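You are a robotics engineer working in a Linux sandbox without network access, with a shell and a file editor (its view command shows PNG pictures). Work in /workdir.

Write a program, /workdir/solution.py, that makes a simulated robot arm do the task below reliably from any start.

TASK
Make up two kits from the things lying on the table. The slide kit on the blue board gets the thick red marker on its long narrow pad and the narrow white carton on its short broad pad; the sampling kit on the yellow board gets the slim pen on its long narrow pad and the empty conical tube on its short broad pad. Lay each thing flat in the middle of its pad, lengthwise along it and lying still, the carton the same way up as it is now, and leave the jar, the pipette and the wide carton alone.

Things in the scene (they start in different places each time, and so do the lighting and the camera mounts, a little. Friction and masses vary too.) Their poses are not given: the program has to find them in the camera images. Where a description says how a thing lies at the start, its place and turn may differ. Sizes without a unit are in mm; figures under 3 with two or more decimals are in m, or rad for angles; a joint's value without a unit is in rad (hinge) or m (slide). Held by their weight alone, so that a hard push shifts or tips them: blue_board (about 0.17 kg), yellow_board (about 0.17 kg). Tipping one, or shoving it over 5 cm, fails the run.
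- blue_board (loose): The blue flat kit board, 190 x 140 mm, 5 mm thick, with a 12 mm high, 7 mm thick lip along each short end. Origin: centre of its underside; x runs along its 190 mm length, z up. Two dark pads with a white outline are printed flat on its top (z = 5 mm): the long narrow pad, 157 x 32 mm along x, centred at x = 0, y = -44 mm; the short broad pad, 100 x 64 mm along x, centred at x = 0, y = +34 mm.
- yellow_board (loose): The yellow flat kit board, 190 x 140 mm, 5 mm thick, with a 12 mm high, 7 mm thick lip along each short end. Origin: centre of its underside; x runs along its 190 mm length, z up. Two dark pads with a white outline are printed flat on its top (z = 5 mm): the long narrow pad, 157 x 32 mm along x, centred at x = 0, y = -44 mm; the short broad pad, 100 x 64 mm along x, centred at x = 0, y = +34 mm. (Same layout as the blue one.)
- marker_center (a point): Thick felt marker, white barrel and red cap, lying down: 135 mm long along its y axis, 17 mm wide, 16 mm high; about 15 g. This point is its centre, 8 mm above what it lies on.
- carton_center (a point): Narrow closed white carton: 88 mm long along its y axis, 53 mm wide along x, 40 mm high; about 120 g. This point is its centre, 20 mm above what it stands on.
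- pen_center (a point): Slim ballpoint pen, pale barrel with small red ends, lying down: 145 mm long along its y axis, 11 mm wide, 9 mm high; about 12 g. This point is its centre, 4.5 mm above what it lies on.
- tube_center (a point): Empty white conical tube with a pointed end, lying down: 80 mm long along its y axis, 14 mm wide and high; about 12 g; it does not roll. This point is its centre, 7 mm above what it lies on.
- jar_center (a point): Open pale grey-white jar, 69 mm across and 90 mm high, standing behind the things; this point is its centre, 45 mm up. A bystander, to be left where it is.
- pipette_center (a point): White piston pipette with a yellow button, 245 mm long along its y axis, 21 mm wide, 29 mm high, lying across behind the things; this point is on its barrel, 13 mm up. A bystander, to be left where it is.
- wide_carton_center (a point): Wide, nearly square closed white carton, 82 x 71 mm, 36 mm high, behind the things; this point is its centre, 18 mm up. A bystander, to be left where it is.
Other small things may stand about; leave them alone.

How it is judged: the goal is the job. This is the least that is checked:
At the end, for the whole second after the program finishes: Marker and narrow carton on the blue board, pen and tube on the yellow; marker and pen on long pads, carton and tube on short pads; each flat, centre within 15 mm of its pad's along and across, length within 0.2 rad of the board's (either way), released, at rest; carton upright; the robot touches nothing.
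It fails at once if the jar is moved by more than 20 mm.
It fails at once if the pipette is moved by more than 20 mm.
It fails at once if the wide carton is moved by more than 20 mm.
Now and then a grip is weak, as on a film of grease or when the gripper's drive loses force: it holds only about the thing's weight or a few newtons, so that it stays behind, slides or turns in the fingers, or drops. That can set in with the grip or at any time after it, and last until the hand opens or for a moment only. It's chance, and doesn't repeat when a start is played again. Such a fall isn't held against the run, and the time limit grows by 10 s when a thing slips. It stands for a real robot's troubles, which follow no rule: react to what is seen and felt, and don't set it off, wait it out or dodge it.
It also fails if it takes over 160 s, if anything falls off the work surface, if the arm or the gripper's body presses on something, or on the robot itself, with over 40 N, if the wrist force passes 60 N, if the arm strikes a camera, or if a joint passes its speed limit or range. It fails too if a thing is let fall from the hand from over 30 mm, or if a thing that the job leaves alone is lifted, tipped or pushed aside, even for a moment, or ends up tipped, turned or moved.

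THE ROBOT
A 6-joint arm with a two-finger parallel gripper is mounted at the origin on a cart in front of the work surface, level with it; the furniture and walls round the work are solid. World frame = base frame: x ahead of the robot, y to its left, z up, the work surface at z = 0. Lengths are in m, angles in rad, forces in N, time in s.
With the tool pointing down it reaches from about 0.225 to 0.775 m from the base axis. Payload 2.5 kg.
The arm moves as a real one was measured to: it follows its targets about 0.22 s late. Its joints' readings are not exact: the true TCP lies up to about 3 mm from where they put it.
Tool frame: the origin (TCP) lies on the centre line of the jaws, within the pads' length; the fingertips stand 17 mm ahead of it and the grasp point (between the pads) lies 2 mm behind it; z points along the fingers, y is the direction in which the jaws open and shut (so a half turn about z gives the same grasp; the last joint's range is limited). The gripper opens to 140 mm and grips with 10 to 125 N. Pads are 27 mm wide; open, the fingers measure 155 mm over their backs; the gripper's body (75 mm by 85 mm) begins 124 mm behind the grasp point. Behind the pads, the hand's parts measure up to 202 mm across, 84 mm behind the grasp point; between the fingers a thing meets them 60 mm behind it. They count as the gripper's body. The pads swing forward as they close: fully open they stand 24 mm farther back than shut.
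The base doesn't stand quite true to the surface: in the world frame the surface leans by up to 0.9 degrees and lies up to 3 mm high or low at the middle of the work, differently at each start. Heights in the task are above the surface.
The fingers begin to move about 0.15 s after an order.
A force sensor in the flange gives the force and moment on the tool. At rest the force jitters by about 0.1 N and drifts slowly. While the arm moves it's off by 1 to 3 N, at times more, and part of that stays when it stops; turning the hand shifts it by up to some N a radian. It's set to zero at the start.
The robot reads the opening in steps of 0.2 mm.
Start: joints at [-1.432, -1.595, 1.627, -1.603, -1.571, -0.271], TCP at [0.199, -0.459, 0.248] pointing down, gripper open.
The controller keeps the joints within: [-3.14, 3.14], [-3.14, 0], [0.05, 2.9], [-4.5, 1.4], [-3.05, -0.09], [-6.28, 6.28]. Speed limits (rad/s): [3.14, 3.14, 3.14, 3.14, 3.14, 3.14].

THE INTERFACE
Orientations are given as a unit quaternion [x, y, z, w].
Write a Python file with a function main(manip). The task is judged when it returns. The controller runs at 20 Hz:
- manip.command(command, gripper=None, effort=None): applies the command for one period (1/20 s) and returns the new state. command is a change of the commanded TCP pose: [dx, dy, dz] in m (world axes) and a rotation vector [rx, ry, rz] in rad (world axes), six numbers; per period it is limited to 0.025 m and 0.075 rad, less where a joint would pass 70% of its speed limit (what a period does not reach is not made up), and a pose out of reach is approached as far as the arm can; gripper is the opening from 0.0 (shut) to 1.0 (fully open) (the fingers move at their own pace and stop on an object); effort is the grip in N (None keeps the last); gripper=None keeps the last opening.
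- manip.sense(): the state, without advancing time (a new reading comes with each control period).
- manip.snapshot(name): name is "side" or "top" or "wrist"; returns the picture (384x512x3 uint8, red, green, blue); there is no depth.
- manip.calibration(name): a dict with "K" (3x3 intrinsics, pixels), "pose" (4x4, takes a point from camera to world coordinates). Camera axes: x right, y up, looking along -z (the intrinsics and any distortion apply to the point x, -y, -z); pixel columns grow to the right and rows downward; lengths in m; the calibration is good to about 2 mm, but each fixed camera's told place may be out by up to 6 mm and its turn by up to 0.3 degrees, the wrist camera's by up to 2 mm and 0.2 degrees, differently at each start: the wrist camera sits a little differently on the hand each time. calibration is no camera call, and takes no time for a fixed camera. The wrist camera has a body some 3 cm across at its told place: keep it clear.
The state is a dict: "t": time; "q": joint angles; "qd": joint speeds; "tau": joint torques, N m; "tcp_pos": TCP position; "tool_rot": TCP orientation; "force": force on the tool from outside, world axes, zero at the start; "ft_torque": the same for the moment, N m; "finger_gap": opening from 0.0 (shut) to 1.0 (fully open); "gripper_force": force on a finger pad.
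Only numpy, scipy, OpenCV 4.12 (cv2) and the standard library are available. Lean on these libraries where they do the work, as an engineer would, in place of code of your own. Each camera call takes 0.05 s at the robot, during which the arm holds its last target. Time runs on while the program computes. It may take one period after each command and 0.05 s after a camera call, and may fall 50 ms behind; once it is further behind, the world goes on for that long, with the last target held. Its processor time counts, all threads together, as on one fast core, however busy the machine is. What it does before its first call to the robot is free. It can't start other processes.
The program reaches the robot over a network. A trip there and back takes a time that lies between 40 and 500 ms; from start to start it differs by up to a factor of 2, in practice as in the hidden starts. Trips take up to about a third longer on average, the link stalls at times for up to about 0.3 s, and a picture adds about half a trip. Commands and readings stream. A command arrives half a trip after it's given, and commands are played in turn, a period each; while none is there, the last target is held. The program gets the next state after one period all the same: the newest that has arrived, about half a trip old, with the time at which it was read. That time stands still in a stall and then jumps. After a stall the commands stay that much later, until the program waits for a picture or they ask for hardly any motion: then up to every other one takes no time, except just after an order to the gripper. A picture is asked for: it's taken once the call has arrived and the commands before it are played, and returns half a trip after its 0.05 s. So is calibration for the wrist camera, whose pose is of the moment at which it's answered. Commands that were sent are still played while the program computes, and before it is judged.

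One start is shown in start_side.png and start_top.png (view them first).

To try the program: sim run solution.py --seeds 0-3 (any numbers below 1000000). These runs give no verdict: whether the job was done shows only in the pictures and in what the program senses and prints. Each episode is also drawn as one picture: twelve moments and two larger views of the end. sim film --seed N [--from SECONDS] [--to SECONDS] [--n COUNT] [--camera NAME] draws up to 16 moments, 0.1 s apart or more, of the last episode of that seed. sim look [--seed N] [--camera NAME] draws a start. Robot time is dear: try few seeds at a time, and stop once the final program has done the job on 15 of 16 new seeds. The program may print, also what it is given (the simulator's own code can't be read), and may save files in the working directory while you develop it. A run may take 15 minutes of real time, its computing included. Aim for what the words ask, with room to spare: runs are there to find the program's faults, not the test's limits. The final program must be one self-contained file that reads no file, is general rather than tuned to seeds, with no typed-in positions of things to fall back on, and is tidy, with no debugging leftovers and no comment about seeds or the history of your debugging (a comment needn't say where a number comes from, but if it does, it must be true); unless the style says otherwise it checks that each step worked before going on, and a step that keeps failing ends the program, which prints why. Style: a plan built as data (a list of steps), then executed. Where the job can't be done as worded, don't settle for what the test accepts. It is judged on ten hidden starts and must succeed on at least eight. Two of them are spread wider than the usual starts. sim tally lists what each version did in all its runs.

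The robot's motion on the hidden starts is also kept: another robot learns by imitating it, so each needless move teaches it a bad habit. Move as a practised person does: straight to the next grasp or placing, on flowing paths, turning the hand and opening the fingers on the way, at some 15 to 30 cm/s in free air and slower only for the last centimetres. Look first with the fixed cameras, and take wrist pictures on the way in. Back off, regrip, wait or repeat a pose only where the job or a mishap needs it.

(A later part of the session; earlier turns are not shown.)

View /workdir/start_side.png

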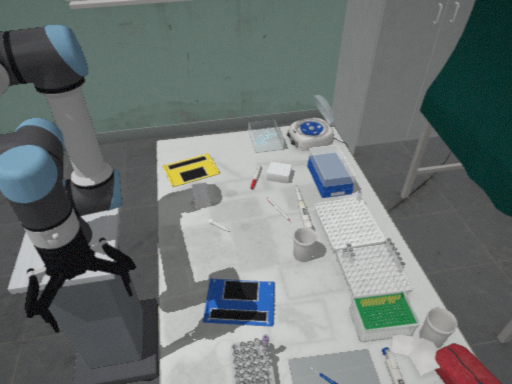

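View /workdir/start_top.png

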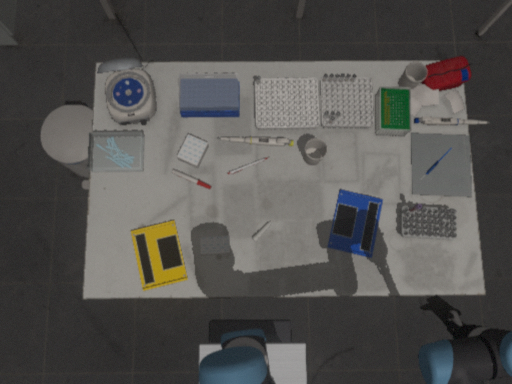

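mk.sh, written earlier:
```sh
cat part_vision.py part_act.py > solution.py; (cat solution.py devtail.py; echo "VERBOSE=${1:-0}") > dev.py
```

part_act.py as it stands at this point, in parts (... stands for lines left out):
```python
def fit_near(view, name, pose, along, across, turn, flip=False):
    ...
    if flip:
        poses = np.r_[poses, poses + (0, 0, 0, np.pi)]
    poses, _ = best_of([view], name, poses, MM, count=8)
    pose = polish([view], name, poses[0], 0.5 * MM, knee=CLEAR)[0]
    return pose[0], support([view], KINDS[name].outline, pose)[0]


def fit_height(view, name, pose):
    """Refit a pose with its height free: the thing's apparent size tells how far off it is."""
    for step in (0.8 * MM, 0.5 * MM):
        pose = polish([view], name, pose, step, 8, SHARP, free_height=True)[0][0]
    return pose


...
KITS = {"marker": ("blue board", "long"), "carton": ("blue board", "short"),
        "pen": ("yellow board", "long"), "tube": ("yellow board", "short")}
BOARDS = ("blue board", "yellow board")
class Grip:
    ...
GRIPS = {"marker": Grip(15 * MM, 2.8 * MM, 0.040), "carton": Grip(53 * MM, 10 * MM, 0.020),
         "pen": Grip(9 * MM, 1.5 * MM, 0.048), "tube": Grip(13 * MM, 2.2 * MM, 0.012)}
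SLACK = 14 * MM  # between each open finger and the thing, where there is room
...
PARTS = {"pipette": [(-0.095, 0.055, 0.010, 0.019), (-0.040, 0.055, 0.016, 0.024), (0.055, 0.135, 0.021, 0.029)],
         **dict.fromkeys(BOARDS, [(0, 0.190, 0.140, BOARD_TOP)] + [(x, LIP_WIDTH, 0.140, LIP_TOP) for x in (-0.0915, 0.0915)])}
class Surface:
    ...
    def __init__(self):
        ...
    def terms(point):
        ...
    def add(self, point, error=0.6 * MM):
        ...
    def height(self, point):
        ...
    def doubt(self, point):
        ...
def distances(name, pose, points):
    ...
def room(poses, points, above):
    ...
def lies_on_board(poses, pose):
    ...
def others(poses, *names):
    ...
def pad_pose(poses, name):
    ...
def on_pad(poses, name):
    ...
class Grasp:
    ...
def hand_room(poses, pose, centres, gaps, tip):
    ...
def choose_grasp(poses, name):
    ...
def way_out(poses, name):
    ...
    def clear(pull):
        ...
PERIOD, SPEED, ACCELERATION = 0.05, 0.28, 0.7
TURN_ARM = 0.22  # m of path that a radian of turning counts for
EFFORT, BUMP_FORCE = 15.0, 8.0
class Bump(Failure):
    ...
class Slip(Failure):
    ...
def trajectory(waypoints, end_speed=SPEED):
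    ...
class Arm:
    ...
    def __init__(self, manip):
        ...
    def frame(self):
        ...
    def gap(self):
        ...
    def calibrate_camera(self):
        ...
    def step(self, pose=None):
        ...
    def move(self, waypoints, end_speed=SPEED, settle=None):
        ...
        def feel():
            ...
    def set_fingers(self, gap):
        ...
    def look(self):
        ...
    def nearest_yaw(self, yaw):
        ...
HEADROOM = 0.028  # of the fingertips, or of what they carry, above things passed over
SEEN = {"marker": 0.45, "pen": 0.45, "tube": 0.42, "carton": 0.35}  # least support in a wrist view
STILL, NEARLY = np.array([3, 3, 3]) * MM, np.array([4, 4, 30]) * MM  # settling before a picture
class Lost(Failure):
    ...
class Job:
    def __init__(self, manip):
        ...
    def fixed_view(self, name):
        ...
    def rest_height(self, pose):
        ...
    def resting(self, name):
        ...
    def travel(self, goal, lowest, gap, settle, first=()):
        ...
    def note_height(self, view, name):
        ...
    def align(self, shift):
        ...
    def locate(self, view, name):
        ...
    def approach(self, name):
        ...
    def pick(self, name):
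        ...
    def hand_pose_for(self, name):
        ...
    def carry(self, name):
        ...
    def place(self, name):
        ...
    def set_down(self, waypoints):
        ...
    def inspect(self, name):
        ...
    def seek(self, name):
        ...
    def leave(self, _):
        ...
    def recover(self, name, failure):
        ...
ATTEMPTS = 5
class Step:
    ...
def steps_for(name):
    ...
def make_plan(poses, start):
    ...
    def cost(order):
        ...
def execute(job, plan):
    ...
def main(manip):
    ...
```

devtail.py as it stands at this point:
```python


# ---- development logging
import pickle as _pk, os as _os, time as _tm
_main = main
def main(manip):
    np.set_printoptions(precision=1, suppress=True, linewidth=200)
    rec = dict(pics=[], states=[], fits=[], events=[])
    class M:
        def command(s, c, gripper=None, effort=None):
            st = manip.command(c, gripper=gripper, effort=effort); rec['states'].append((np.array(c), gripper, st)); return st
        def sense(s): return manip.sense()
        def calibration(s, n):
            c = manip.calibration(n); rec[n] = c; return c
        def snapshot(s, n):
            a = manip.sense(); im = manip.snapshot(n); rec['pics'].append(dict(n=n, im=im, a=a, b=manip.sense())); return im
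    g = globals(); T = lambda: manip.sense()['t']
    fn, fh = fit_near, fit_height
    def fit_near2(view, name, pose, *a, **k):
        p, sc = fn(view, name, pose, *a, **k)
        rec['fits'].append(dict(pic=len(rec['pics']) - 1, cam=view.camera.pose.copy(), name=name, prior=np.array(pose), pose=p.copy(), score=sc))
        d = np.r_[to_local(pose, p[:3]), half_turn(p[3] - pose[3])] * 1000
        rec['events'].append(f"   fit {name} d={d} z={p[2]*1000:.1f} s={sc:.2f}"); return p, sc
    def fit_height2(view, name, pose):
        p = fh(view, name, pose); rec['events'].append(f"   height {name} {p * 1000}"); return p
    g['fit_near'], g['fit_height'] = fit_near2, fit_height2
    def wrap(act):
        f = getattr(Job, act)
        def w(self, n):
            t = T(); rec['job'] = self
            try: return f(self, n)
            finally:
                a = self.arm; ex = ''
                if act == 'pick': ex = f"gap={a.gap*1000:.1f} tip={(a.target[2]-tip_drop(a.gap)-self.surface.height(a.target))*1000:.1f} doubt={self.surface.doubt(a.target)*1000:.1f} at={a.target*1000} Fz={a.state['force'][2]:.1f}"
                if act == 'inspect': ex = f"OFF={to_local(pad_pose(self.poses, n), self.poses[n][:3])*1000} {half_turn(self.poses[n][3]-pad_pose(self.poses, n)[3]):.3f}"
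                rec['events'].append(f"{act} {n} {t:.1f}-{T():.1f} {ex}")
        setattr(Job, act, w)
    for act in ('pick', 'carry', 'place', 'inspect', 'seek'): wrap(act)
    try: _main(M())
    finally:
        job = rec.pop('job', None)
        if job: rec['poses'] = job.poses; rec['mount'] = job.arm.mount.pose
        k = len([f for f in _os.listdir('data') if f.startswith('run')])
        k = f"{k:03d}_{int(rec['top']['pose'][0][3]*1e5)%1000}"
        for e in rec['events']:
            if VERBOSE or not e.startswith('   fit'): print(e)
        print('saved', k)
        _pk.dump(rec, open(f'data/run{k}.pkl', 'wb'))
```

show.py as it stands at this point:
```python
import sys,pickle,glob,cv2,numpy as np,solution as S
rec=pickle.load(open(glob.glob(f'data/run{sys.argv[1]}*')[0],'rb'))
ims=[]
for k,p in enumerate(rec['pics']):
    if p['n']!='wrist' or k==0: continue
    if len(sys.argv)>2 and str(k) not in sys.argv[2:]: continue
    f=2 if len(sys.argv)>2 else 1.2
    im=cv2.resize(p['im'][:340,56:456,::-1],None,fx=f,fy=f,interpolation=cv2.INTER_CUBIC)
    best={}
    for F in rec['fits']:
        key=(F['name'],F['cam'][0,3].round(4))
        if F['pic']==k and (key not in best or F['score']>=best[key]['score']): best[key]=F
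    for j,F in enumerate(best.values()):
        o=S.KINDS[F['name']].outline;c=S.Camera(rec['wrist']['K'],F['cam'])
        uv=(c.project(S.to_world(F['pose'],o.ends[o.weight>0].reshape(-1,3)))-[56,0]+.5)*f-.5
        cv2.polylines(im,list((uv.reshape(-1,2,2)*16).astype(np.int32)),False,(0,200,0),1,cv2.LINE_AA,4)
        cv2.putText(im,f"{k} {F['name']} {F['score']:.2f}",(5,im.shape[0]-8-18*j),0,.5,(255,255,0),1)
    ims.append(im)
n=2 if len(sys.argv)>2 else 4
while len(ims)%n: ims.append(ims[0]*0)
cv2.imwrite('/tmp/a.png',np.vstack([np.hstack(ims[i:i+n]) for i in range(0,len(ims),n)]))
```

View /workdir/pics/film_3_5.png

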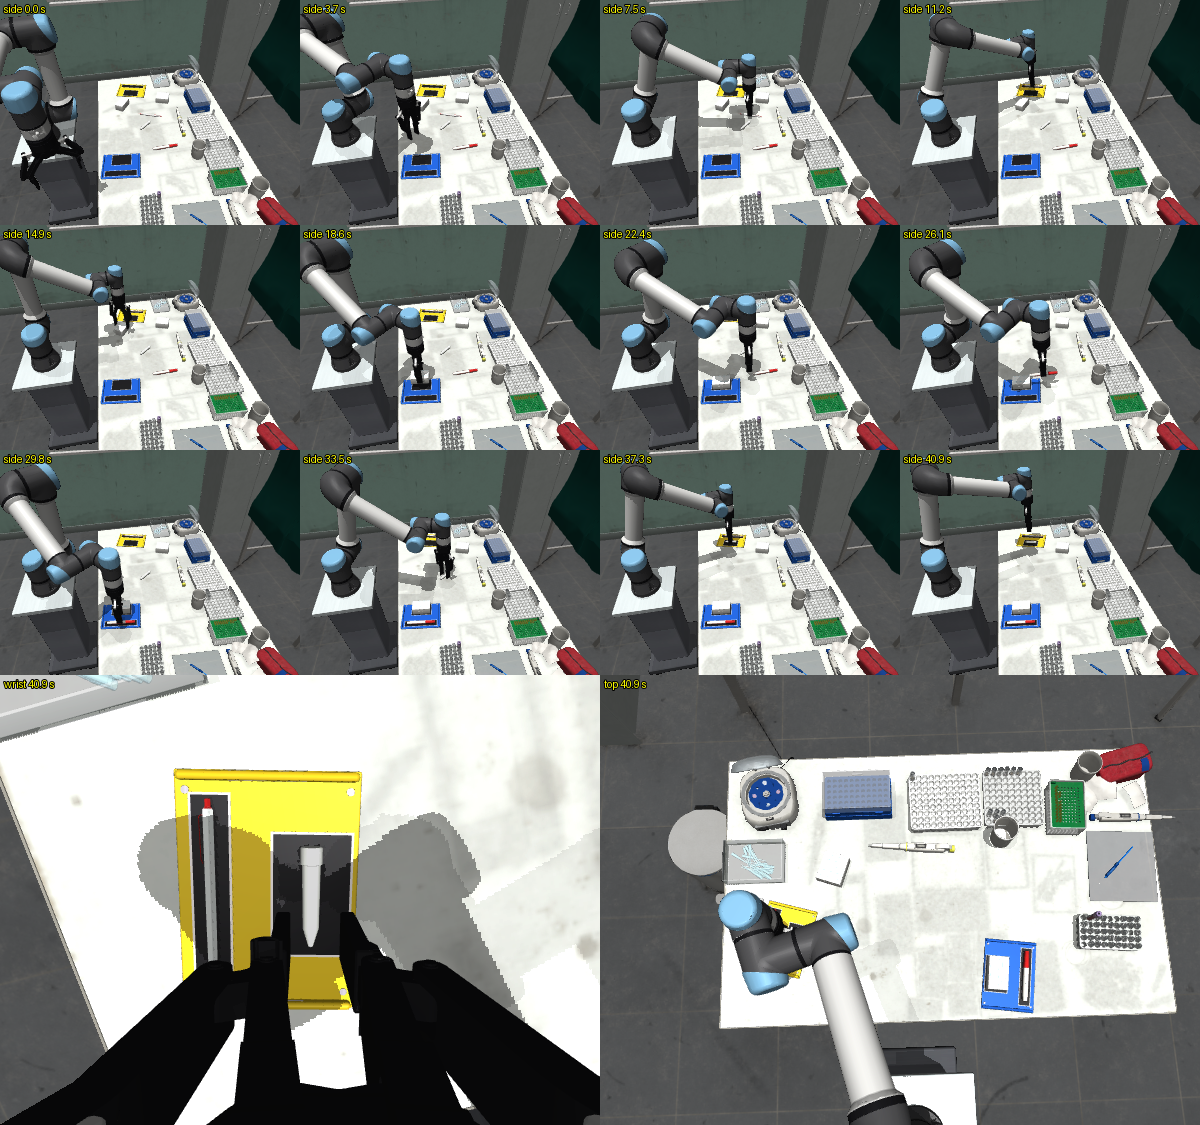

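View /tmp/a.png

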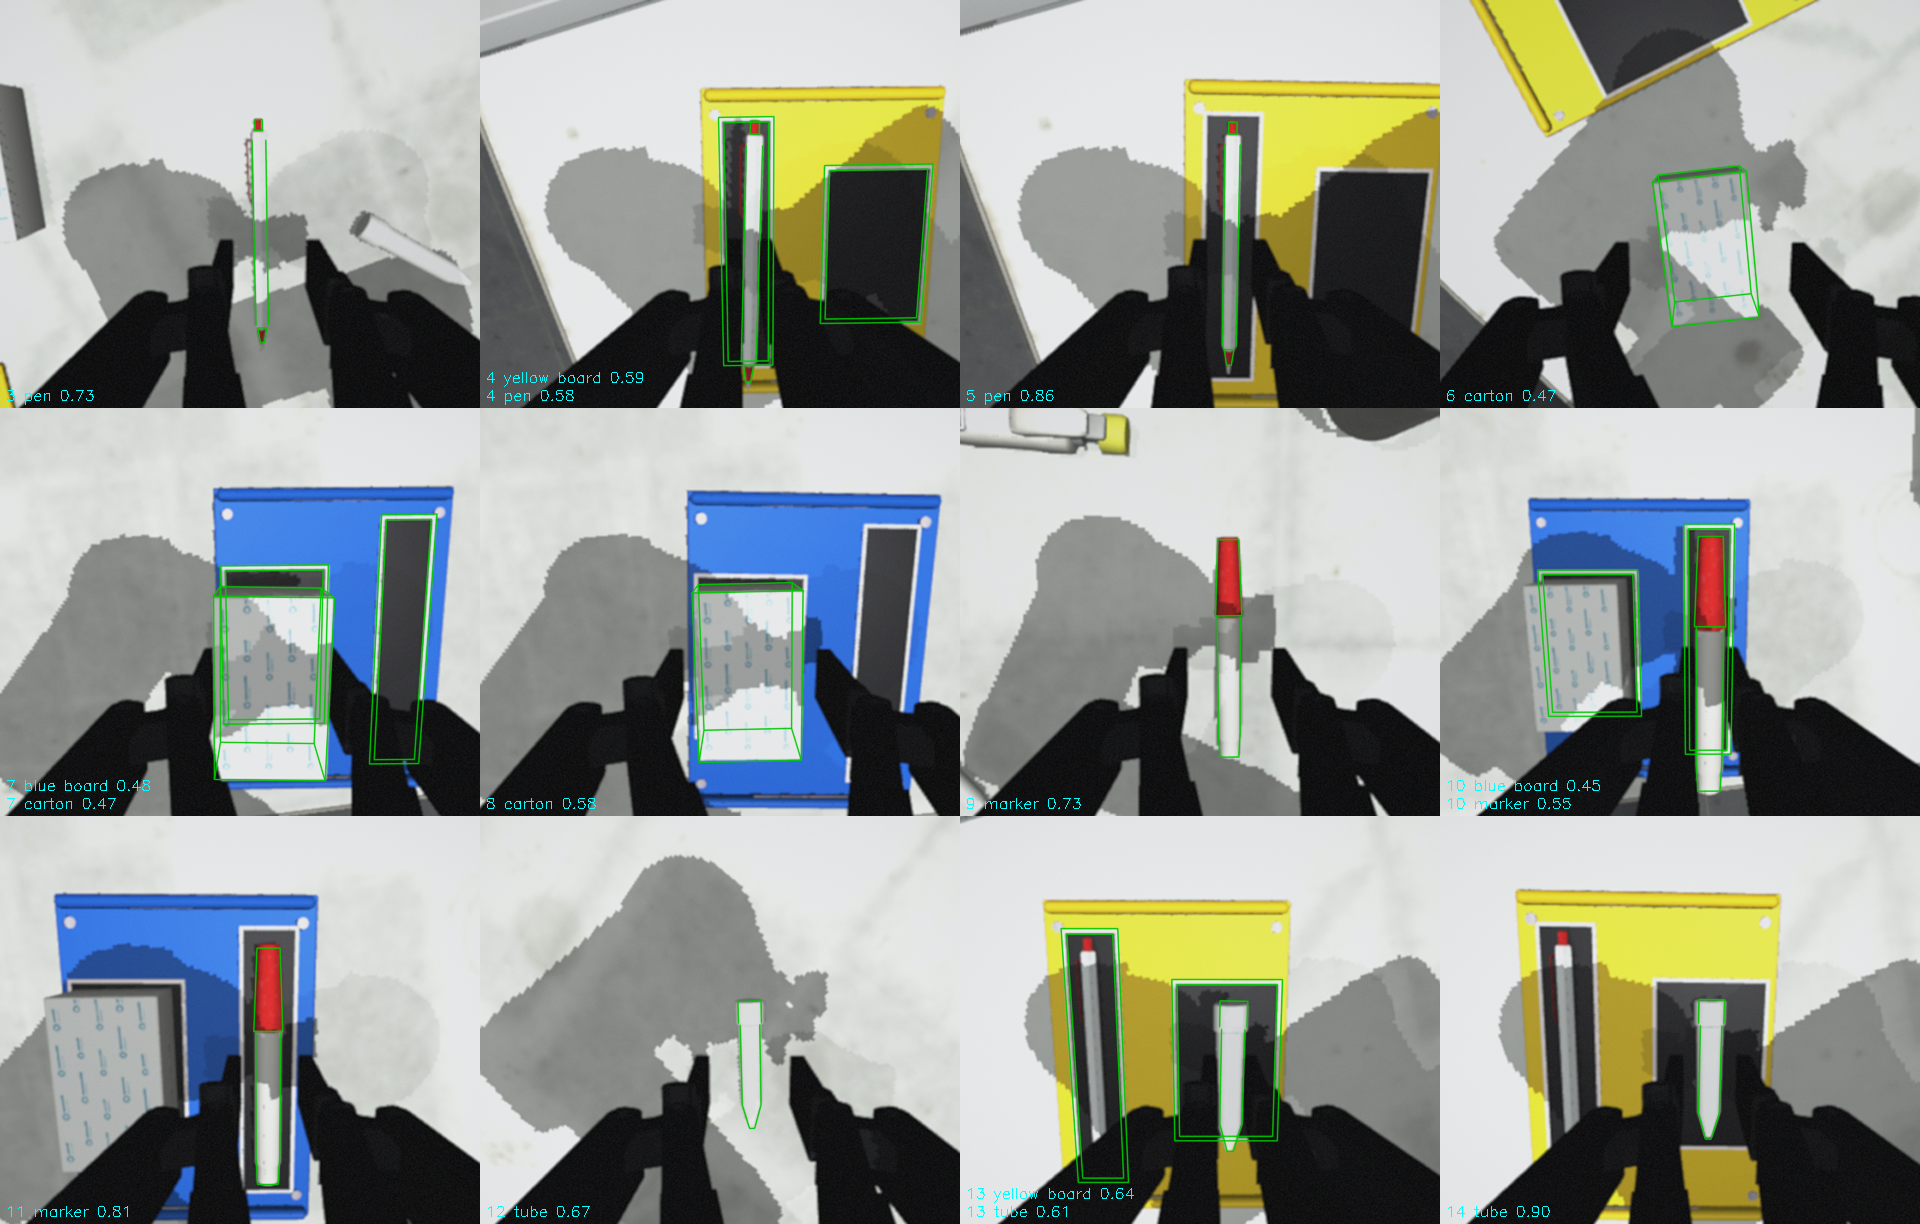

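```bash
cd /workdir; python3 - <<'E'
s=open('part_act.py').read()
a=s.index("        sags = "); b=s.index("        carried = ")
s=s[:a]+'''        self.hold = fit_in_hand(in_hand, name, self.hold)
'''+s[b:]
s=s.replace('''def fit_height(''','''def fit_in_hand(view, name, hold):
    """The jaws centre and straighten what they hold, but it may have slid along or down them."""
    along, down = (6 * MM, 0.028) if name == "carton" else (0.016, 0.001)
    shifts = grid(spread(along, 0.5 * MM), [0], -np.arange(0, down, MM), [0])
    scores = support([view], KINDS[name].outline, hold + shifts) - 3 * np.linalg.norm(shifts, axis=1)
    return hold + shifts[scores.argmax()] * (scores.max() > 0.25)


def fit_height(''')
open('part_act.py','w').write(s)
s=open('devtail.py').read()
s=s.replace("    g['fit_near']","""    fi = fit_in_hand
    def fi2(view, name, hold):
        p = fi(view, name, hold); sc = support([view], KINDS[name].outline, p[None])[0]
        rec['fits'].append(dict(pic=len(rec['pics']) - 1, cam=view.camera.pose.copy(), name=name, prior=np.array(hold), pose=p.copy(), score=sc, hand=True))
        rec['events'].append(f"   hand {name} {(p - hold)[:3] * 1000} s={sc:.2f}"); return p
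    g['fit_in_hand'] = fi2
    g['fit_near']""")
open('devtail.py','w').write(s)
E
cat > plot.py <<'E'
import sys,pickle,glob,cv2,numpy as np
rec=pickle.load(open(glob.glob(f'data/run{sys.argv[1]}*')[0],'rb'))
st=[s[2] for s in rec['states']];t=np.array([s['t'] for s in st]);p=np.array([s['tcp_pos'] for s in st]);g=np.array([s['finger_gap'] for s in st]);f=np.array([s['force'] for s in st]);gf=np.array([s['gripper_force'] for s in st])
k=np.r_[True,np.diff(t)>0];t,p,g,f,gf=t[k],p[k],g[k],f[k],gf[k]
v=np.linalg.norm(np.diff(p,axis=0),axis=1)/np.diff(t)
im=np.full((900,1800,3),255,np.uint8);X=1780/t[-1]
def L(t,y,y0,s,c): cv2.polylines(im,[np.c_[t*X,y0-y*s].astype(np.int32)],False,c,1,cv2.LINE_AA);cv2.line(im,(0,y0),(1800,y0),(180,180,180))
for q in rec['pics']: cv2.line(im,(int(q['b']['t']*X),0),(int(q['b']['t']*X),900),(200,230,200))
for s in range(0,int(t[-1]),2): cv2.putText(im,str(s),(int(s*X),895),0,.4,(0,0,0))
L(t[1:],v,200,600,(0,0,255));L(t,p[:,2],480,1500,(255,0,0));L(t,g,680,180,(0,120,0));L(t,gf,680,5,(0,160,255));L(t,f[:,2],820,8,(0,0,0))
cv2.imwrite('/tmp/b.png',im);print('still share',np.sum(np.diff(t)[v<.01])/t[-1])
E
python3 plot.py 000; sh mk.sh 1; sim run dev.py --seeds 1-3
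```

View /tmp/b.png

```text
still share 0.2478328055731473
seed 1: ran (45.46 s, 1.69 s of it while the program computed)
  peaks (forces smoothed over 0.04 s; joint_speed as a share of its limit): {'wrist_N': 3.73, 'joint_speed': 0.43}
  printed:
    carry: the hand met something on its way
    pick: the hand met something on its way
    carry: the hand met something on its way
    Both kits are made up.
       height fingers [-1.3  0.1  0.6  0.7]
       fit pen d=[-6.6  5.1  0.   8.7] z=0.0 s=0.66
       fit pipette d=[ 2.   1.1  0.  15.3] z=0.0 s=0.68
       fit pen d=[-0.2  0.   0.   9.5] z=0.0 s=0.65
       height pen [ 668.8  -43.1    2.  3105. ]
    pick pen 1.7-7.0 gap=8.1 tip=2.1 doubt=0.6 at=[668.8 -43.1  20.9 -36.6] Fz=1.3
       hand pen [0.5 0.  0. ] s=0.50
       fit yellow board d=[ 1.2  1.4  0.  19.2] z=1.0 s=0.59
       height yellow board [ 461.6  403.9    3.9 3096.6]
    carry pen 7.0-11.4 
    place pen 11.4-12.8 
       fit pen d=[  0.    1.1   0.  -14.1] z=9.1 s=0.84
    inspect pen 12.8-13.5 OFF=[0.  1.1 0.1] -0.014
       fit carton d=[ 3.4  0.3  0.  39.7] z=2.3 s=0.39
    pick carton 13.5-17.9 gap=52.5 tip=10.7 doubt=0.7 at=[699.3  44.6  27.7 -77.6] Fz=1.9
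       hand carton [ 0.5  0.  -8. ] s=0.46
       fit blue board d=[ 0.7 -3.1  0.  17.4] z=0.7 s=0.45
       height blue board [ 440.  -284.3    5.6  280.7]
    carry carton 17.9-20.7 
    place carton 20.7-21.9 
       fit carton d=[ 0.4 -0.4  0.  19.2] z=10.4 s=0.55
    inspect carton 21.9-22.6 OFF=[-0.4  0.4 -0.2] 0.019
       fit blue board d=[ 0.5 -0.8  0.  14.9] z=5.3 s=0.17
       fit tube d=[-5.5 -7.8  0.  57.4] z=3.6 s=0.63
    pick tube 22.6-26.3 gap=12.4 tip=2.7 doubt=0.5 at=[ 573.7 -199.5   23.2 1497.3] Fz=1.6
    carry tube 26.3-29.3 
       hand tube [-1.5  0.   0. ] s=0.66
       fit yellow board d=[ 0.3  0.7  0.  -2.6] z=3.8 s=0.63
    carry tube 29.3-30.8 
    place tube 30.8-32.2 
       fit tube d=[  1.2   0.5   0.  -15.7] z=8.9 s=0.89
    inspect tube 32.2-32.9 OFF=[1.2 0.5 0.1] -0.016
    pick marker 32.9-34.9 gap=42.9 tip=48.2 doubt=0.5 at=[ 458.2  219.7   67.9 1411.8] Fz=-0.6
       fit marker d=[ 3.8 -0.3  0.  20.9] z=4.2 s=0.59
    pick marker 34.9-36.9 gap=14.6 tip=3.2 doubt=0.5 at=[ 457.1  212.4   24.4 1432.7] Fz=1.9
    carry marker 36.9-40.0 
       hand marker [0.5 0.  0. ] s=0.65
       fit blue board d=[-0.7 -0.7  0.   0.5] z=5.3 s=0.44
    carry marker 40.0-40.9 
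    place marker 40.9-42.5 
       fit marker d=[-0.  -0.7  0.  37.6] z=10.2 s=0.84
    inspect marker 42.5-43.2 OFF=[ 0.   0.7 -0.1] 0.038
    saved 003_644
seed 2: ran (39.63 s, 1.71 s of it while the program computed)
  peaks (forces smoothed over 0.04 s; joint_speed as a share of its limit): {'wrist_N': 4.52, 'joint_speed': 0.39}
  printed:
    Both kits are made up.
       height fingers [-1.8 -1.8  0.  -4.1]
       fit carton d=[ 5.5  0.7  0.  -5.8] z=0.0 s=0.47
       fit carton d=[ 0.1 -0.   0.  -3.6] z=0.0 s=0.47
    pick carton 1.8-6.7 gap=52.5 tip=12.2 doubt=2.3 at=[ 485.     3.4   26.9 -215.3] Fz=3.5
       hand carton [ 0.  0. -2.] s=0.46
       fit blue board d=[ 2.  -1.8  0.  14. ] z=0.0 s=0.46
       height blue board [ 476.4  274.5    3.9 6045.7]
    carry carton 6.7-9.0 
    place carton 9.0-10.3 
       fit carton d=[ 0.  -1.   0.  35.8] z=9.0 s=0.57
    inspect carton 10.3-10.9 OFF=[-0.   1.   0.1] 0.036
       fit blue board d=[-0.2 -0.8  0.  -3.8] z=3.7 s=0.24
       fit pen d=[ 1.3 -1.8  0.   6.1] z=2.8 s=0.70
       height pen [ 546.4  144.2    2.8 6152.2]
    pick pen 10.9-14.2 gap=8.2 tip=2.0 doubt=0.5 at=[ 546.4  144.2   21.8 -131. ] Fz=1.4
       hand pen [0.5 0.  0. ] s=0.51
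       fit yellow board d=[-5.2  0.7  0.   5.2] z=-0.4 s=0.67
       height yellow board [ 518.3 -347.    -2.1 2879.8]
    carry pen 14.2-17.2 
    place pen 17.2-18.7 
       fit pen d=[ -0.2   1.8   0.  -16.9] z=3.4 s=0.88
    inspect pen 18.7-19.5 OFF=[ 0.2 -1.8  0.5] -0.017
       fit marker d=[ 0.1 -2.6  0.   8.8] z=-0.6 s=0.58
    pick marker 19.5-22.7 gap=14.4 tip=3.5 doubt=0.7 at=[ 598.2 -202.4   19.8  461. ] Fz=1.3
       hand marker [0. 0. 0.] s=0.37
       fit blue board d=[ 0.1 -0.7  0.   0.1] z=3.9 s=0.45
    carry marker 22.7-25.6 
    place marker 25.6-27.2 
       fit marker d=[-1.2 -0.1  0.  10.9] z=8.4 s=0.78
    inspect marker 27.2-27.8 OFF=[-1.2 -0.1 -0.4] 0.011
       fit tube d=[ 19.5   4.2   0.  107.2] z=1.4 s=0.68
    pick tube 27.8-32.2 gap=12.6 tip=3.1 doubt=0.9 at=[ 635.6   32.6   21.7 1416.2] Fz=1.1
       hand tube [0. 0. 0.] s=0.60
       fit yellow board d=[2.4 0.7 0.  5. ] z=-2.0 s=0.64
    carry tube 32.2-35.3 
    place tube 35.3-36.6 
       fit tube d=[ 0.7 -0.7  0.  17.4] z=2.7 s=0.87
    inspect tube 36.6-37.2 OFF=[ 0.7 -0.7 -0.3] 0.017
    saved 002_144
seed 3: ran (37.94 s, 1.7 s of it while the program computed)
  peaks (forces smoothed over 0.04 s; joint_speed as a share of its limit): {'wrist_N': 4.9, 'joint_speed': 0.36}
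  printed:
    Both kits are made up.
       height fingers [-0.5 -1.3  1.3 -0.5]
       fit carton d=[   7.2    1.1    0.  -118.2] z=0.0 s=0.37
       fit carton d=[   0.1   -0.     0.  -119.5] z=0.0 s=0.36
    pick carton 1.6-6.1 gap=52.9 tip=12.4 doubt=2.4 at=[  445.8   -52.5    27.  -1920.7] Fz=4.1
       hand carton [-1.  0. -5.] s=0.32
       fit blue board d=[ 0.2 -1.4  0.   8. ] z=0.0 s=0.45
       height blue board [ 438.4 -229.2   -3.7   48.3]
    carry carton 6.1-8.3 
    place carton 8.3-9.5 
       fit carton d=[ -0.3   0.2   0.  -39.5] z=1.6 s=0.57
    inspect carton 9.5-10.1 OFF=[-0.3  0.2  0.3] -0.040
       fit pen d=[1.1 1.3 0.  9.4] z=-1.8 s=0.77
       height pen [ 606.1   -2.3    1.1 4459. ]
    pick pen 10.1-14.1 gap=7.9 tip=2.1 doubt=0.6 at=[  606.1    -2.3    19.8 -1824.2] Fz=1.1
       hand pen [0. 0. 0.] s=0.51
       fit yellow board d=[ 1.  -1.   0.   5.7] z=4.2 s=0.60
       height yellow board [ 494.9  370.1    0.3 2945. ]
    carry pen 14.1-17.3 
    place pen 17.3-18.7 
       fit pen d=[-0.6  1.   0.  -7.8] z=5.9 s=0.86
    inspect pen 18.7-19.3 OFF=[-0.6  1.   0.5] -0.008
       fit pipette d=[-0.4  0.4  0.   4.8] z=3.0 s=0.44
       fit tube d=[-5.7 -3.6  0.  -3. ] z=2.5 s=0.86
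    pick tube 19.3-23.2 gap=12.4 tip=3.1 doubt=0.9 at=[  703.6    80.4    22.5 -2621. ] Fz=-0.3
       hand tube [0. 0. 0.] s=0.59
       fit yellow board d=[0.1 0.7 0.  1.1] z=0.5 s=0.63
    carry tube 23.2-25.6 
    place tube 25.6-26.9 
       fit tube d=[-0.   0.1  0.   8.6] z=5.2 s=0.87
    inspect tube 26.9-27.5 OFF=[-0.   0.1 -0.3] 0.009
       fit marker d=[-0.1 -0.2  0.  -8.5] z=0.5 s=0.56
    pick marker 27.5-30.6 gap=14.4 tip=3.2 doubt=0.4 at=[  542.5   217.4    20.7 -3847.2] Fz=1.2
       hand marker [-0.5  0.   0. ] s=0.36
       fit blue board d=[-0.6 -1.   0.   6.1] z=-3.3 s=0.44
    carry marker 30.6-33.6 
    place marker 33.6-35.2 
       fit marker d=[-1.2 -0.2  0.   5.7] z=1.5 s=0.79
    inspect marker 35.2-35.8 OFF=[ 1.2  0.2 -0.2] 0.006
    saved 001_924
seed 1 drawn, picture: /workdir/pics/film_6_1.png
seed 2 drawn, picture: /workdir/pics/film_6_2.png
seed 3 drawn, picture: /workdir/pics/film_6_3.png
3 run
```

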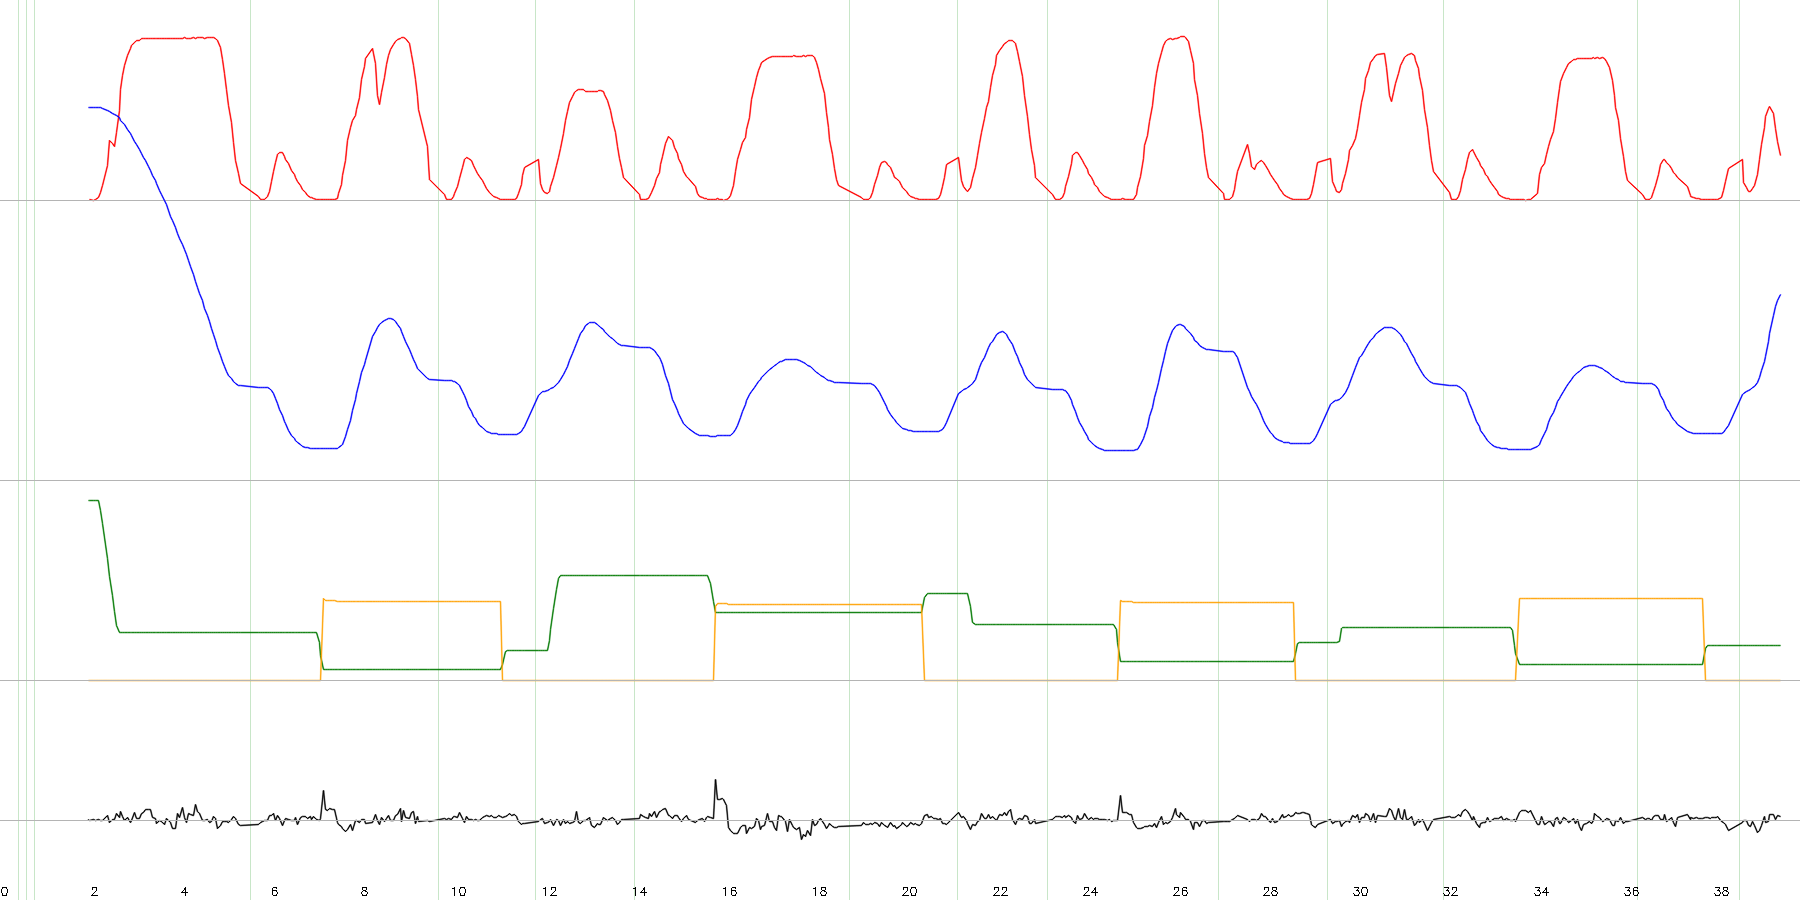

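```bash
cd /workdir; python3 - <<'E'
import pickle,glob,numpy as np
np.set_printoptions(precision=1,suppress=True,linewidth=200)
for f in sorted(glob.glob('data/run*')):
    r=pickle.load(open(f,'rb'));F=np.array([s[2]['force'] for s in r['states']]);C=np.array([s[0] for s in r['states']])
    print(f,np.abs(F).max(0),F.std(0),[round(p['b']['t']-p['a']['t'],2) for p in r['pics']])
    if '000' in f: print(np.linalg.norm(C[95:150,:3],axis=1)*2000)
E
python3 show.py 003 6 7 8; cp /tmp/a.png /tmp/b.png; python3 show.py 001 3 4 5; python3 -c "
import cv2,numpy as np
a,b=cv2.imread('/tmp/a.png'),cv2.imread('/tmp/b.png')
c=lambda i:np.hstack([i[:680,120:720],i[:680,920:1520],i[680:,120:720]])
cv2.imwrite('/tmp/a.png',np.vstack([c(a),c(b)]))"
```

View /tmp/a.png

View /workdir/pics/film_6_1.png

```text
data/run000_597.pkl [3.7 7.4 5.1] [0.7 1.6 0.7] [0.35, 0.19, 0.18, 0.21, 0.19, 0.26, 0.23, 0.25, 0.23, 0.26, 0.23, 0.22, 0.22, 0.21, 0.24]
[ 0.   0.   0.   0.   1.7  5.   8.5 11.8 15.2 18.2 16.4 15.5 18.5 21.9 25.3 27.4 27.5 27.5 27.5 27.5 27.5 27.5 27.5 27.5 27.5 27.5 27.5 27.5 27.5 27.5 27.5 27.5 27.4 25.3 22.  18.6 15.2 11.8  8.4
  5.   1.7  0.   0.   0.   0.   0.   0.   0.   0.   0.   1.3  4.   7.  10.6  9.9]
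data/run001_924.pkl [ 2.5  4.7 15.1] [0.8 1.  1.2] [0.14, 0.15, 0.13, 0.17, 0.16, 0.17, 0.17, 0.18, 0.17, 0.14, 0.16, 0.15, 0.16, 0.15, 0.16]
data/run002_144.pkl [5.8 4.2 3.8] [1.6 1.1 0.8] [0.28, 0.17, 0.16, 0.26, 0.18, 0.19, 0.18, 0.19, 0.35, 0.17, 0.21, 0.18, 0.17, 0.16, 0.18]
data/run003_644.pkl [ 5.3 13.8  4. ] [2.5 2.6 0.8] [0.17, 0.21, 0.18, 0.22, 0.22, 0.2, 0.22, 0.22, 0.2, 0.22, 0.21, 0.21, 0.2, 0.23, 0.22]
```

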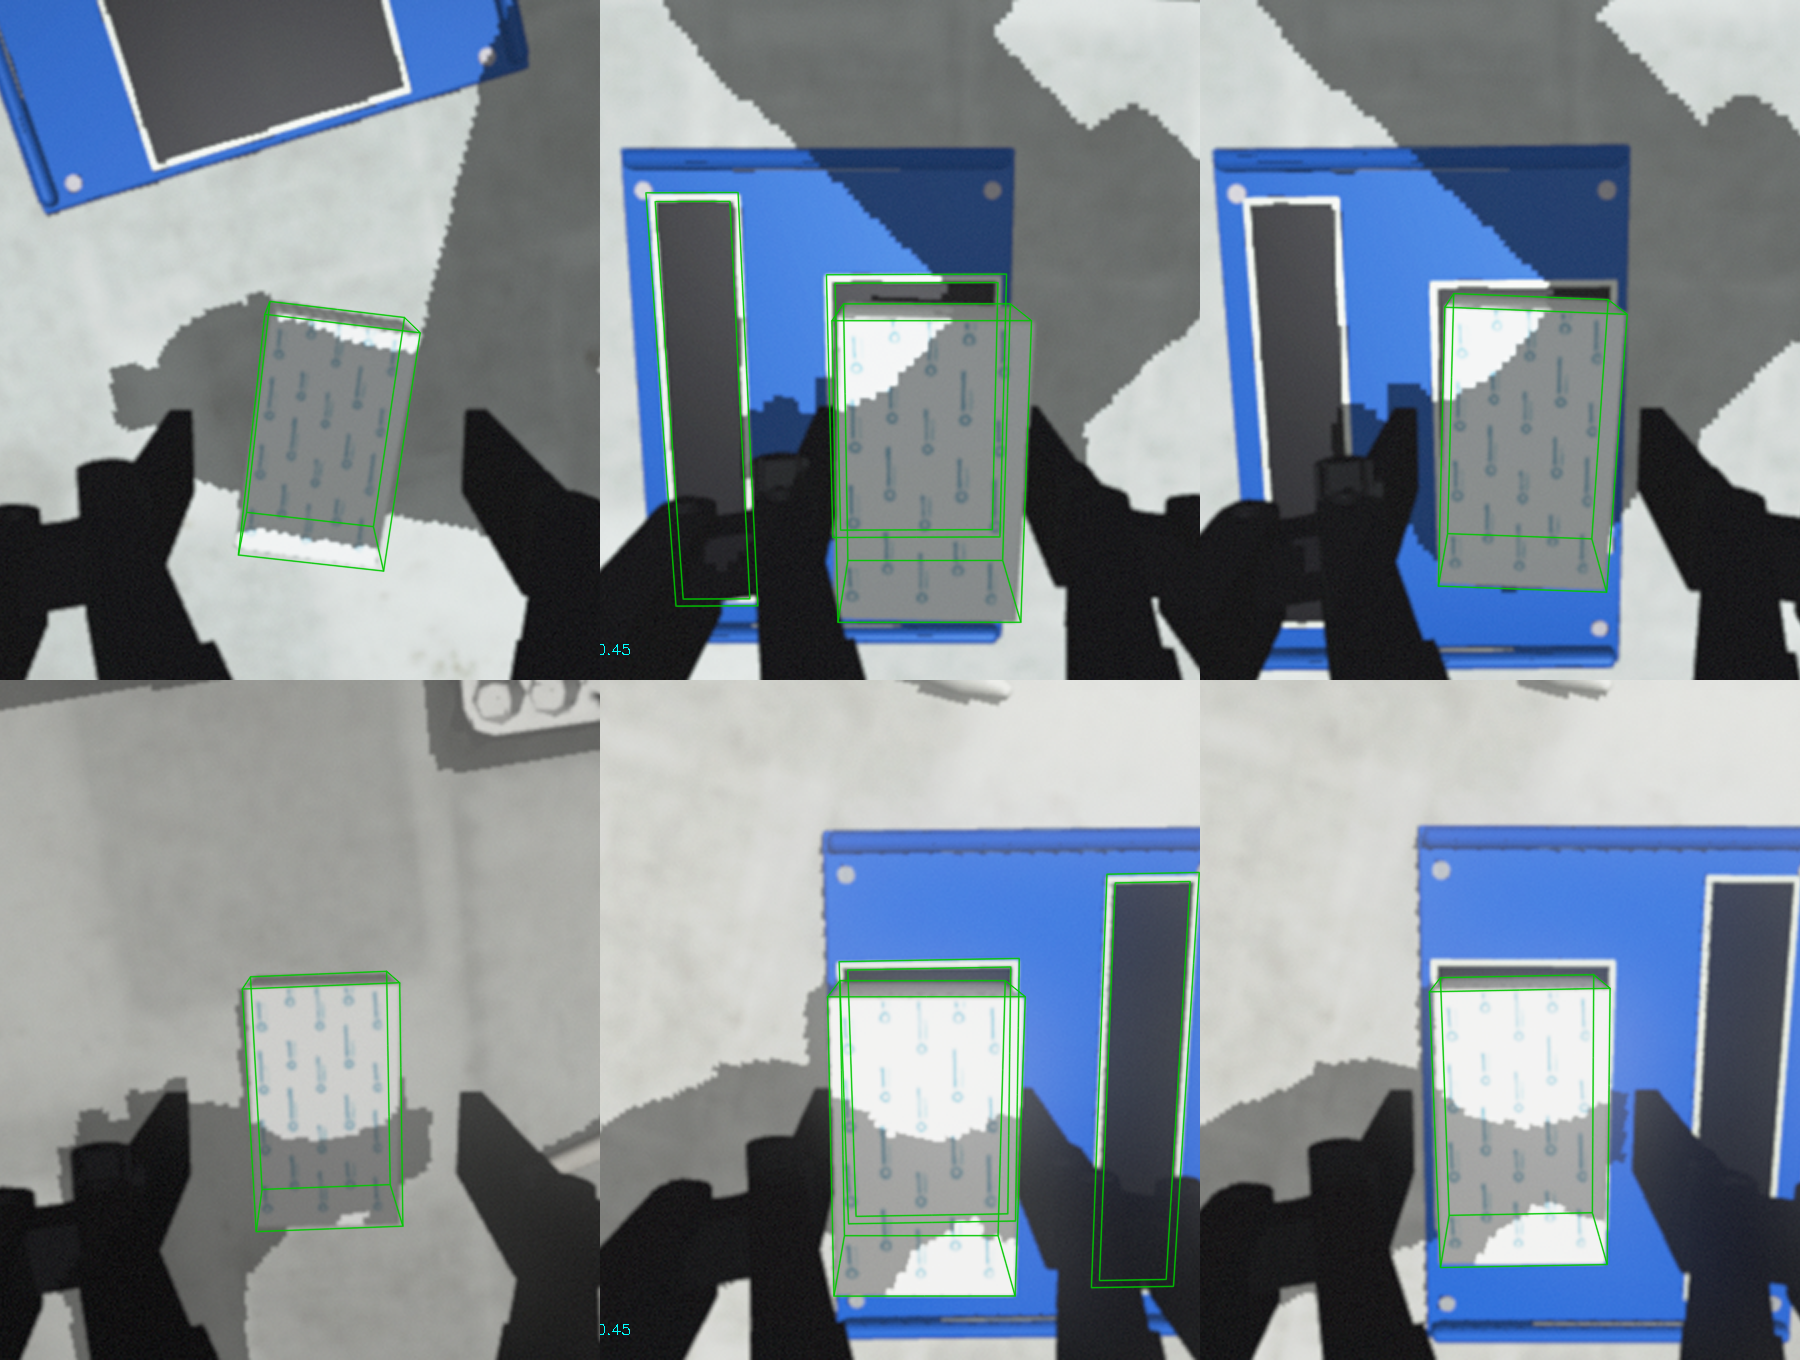

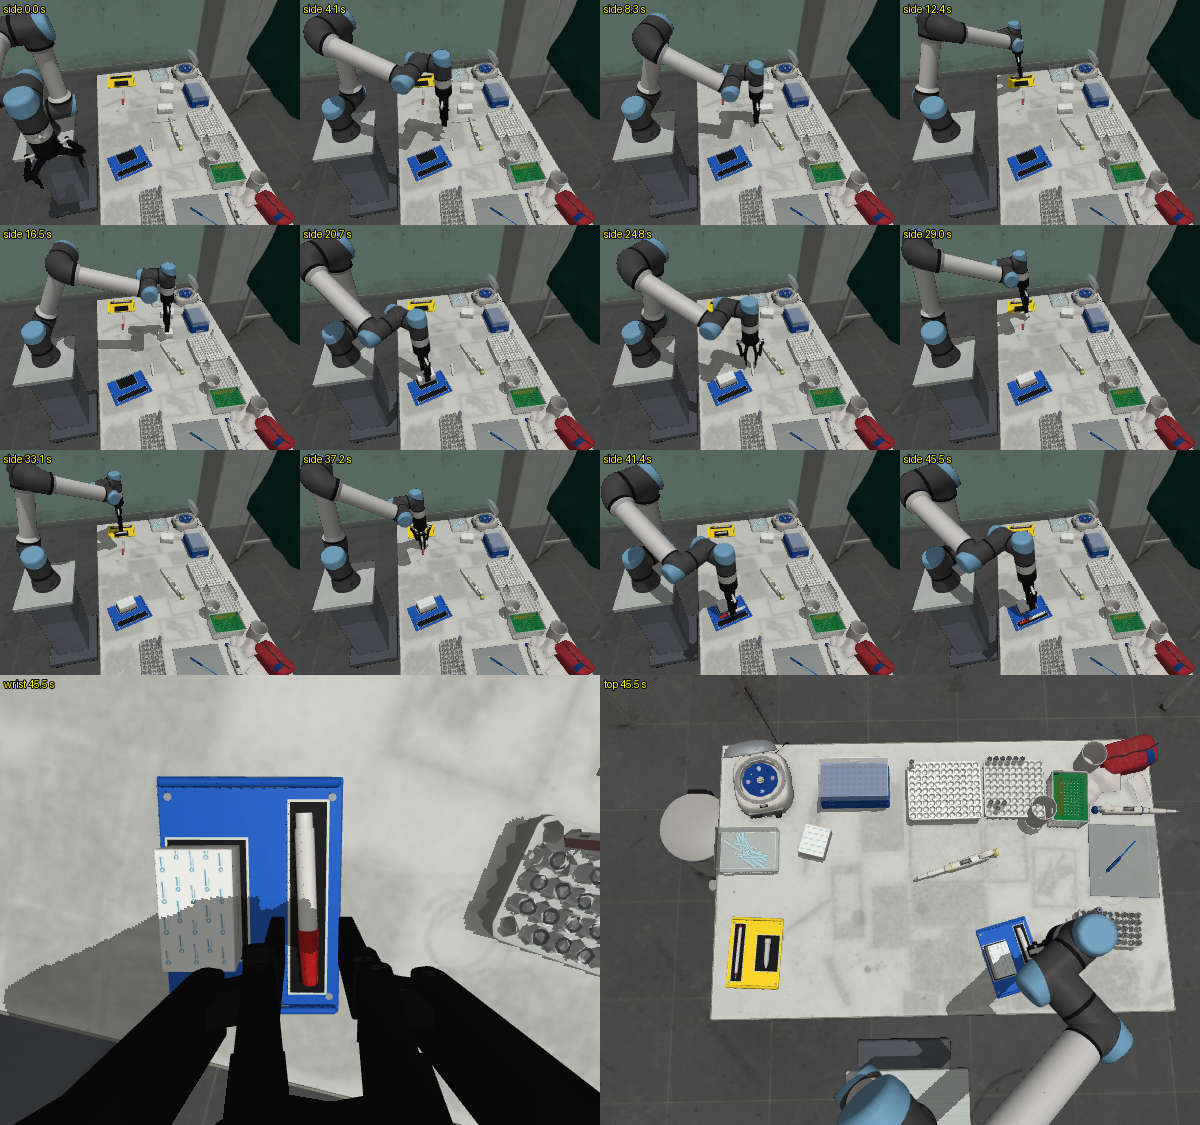

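```bash
cd /workdir; sim film --seed 1 --from 5.4 --to 9.2 --n 12 --camera wrist; python3 show.py 003 3; python3 -c "
import pickle,cv2
r=pickle.load(open('data/run003_644.pkl','rb'));im=r['pics'][3]['im'][...,::-1]
cv2.imwrite('/tmp/a.png',cv2.resize(im[40:300,130:512],None,fx=4.5,fy=4.5,interpolation=cv2.INTER_CUBIC))"
```

View /tmp/a.png

```text
picture: /workdir/pics/part_1_1.png
```

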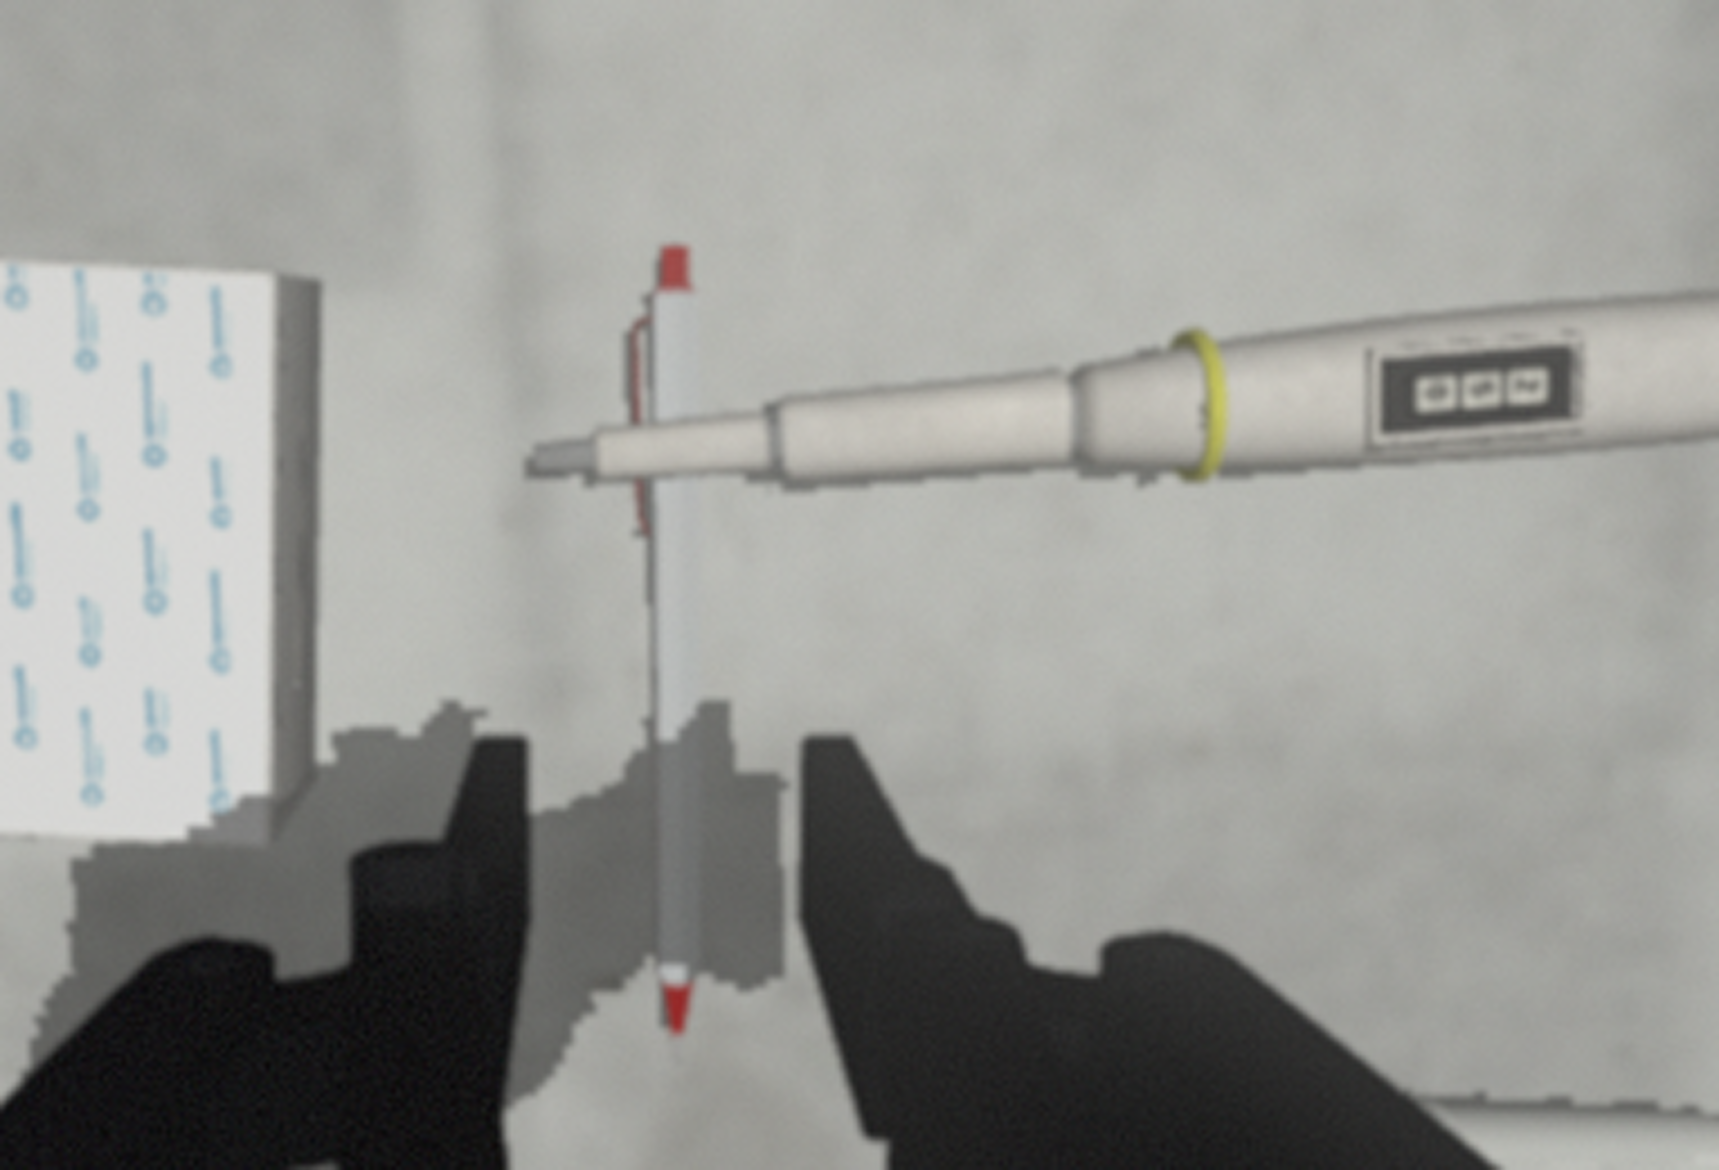

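View /workdir/pics/part_1_1.png

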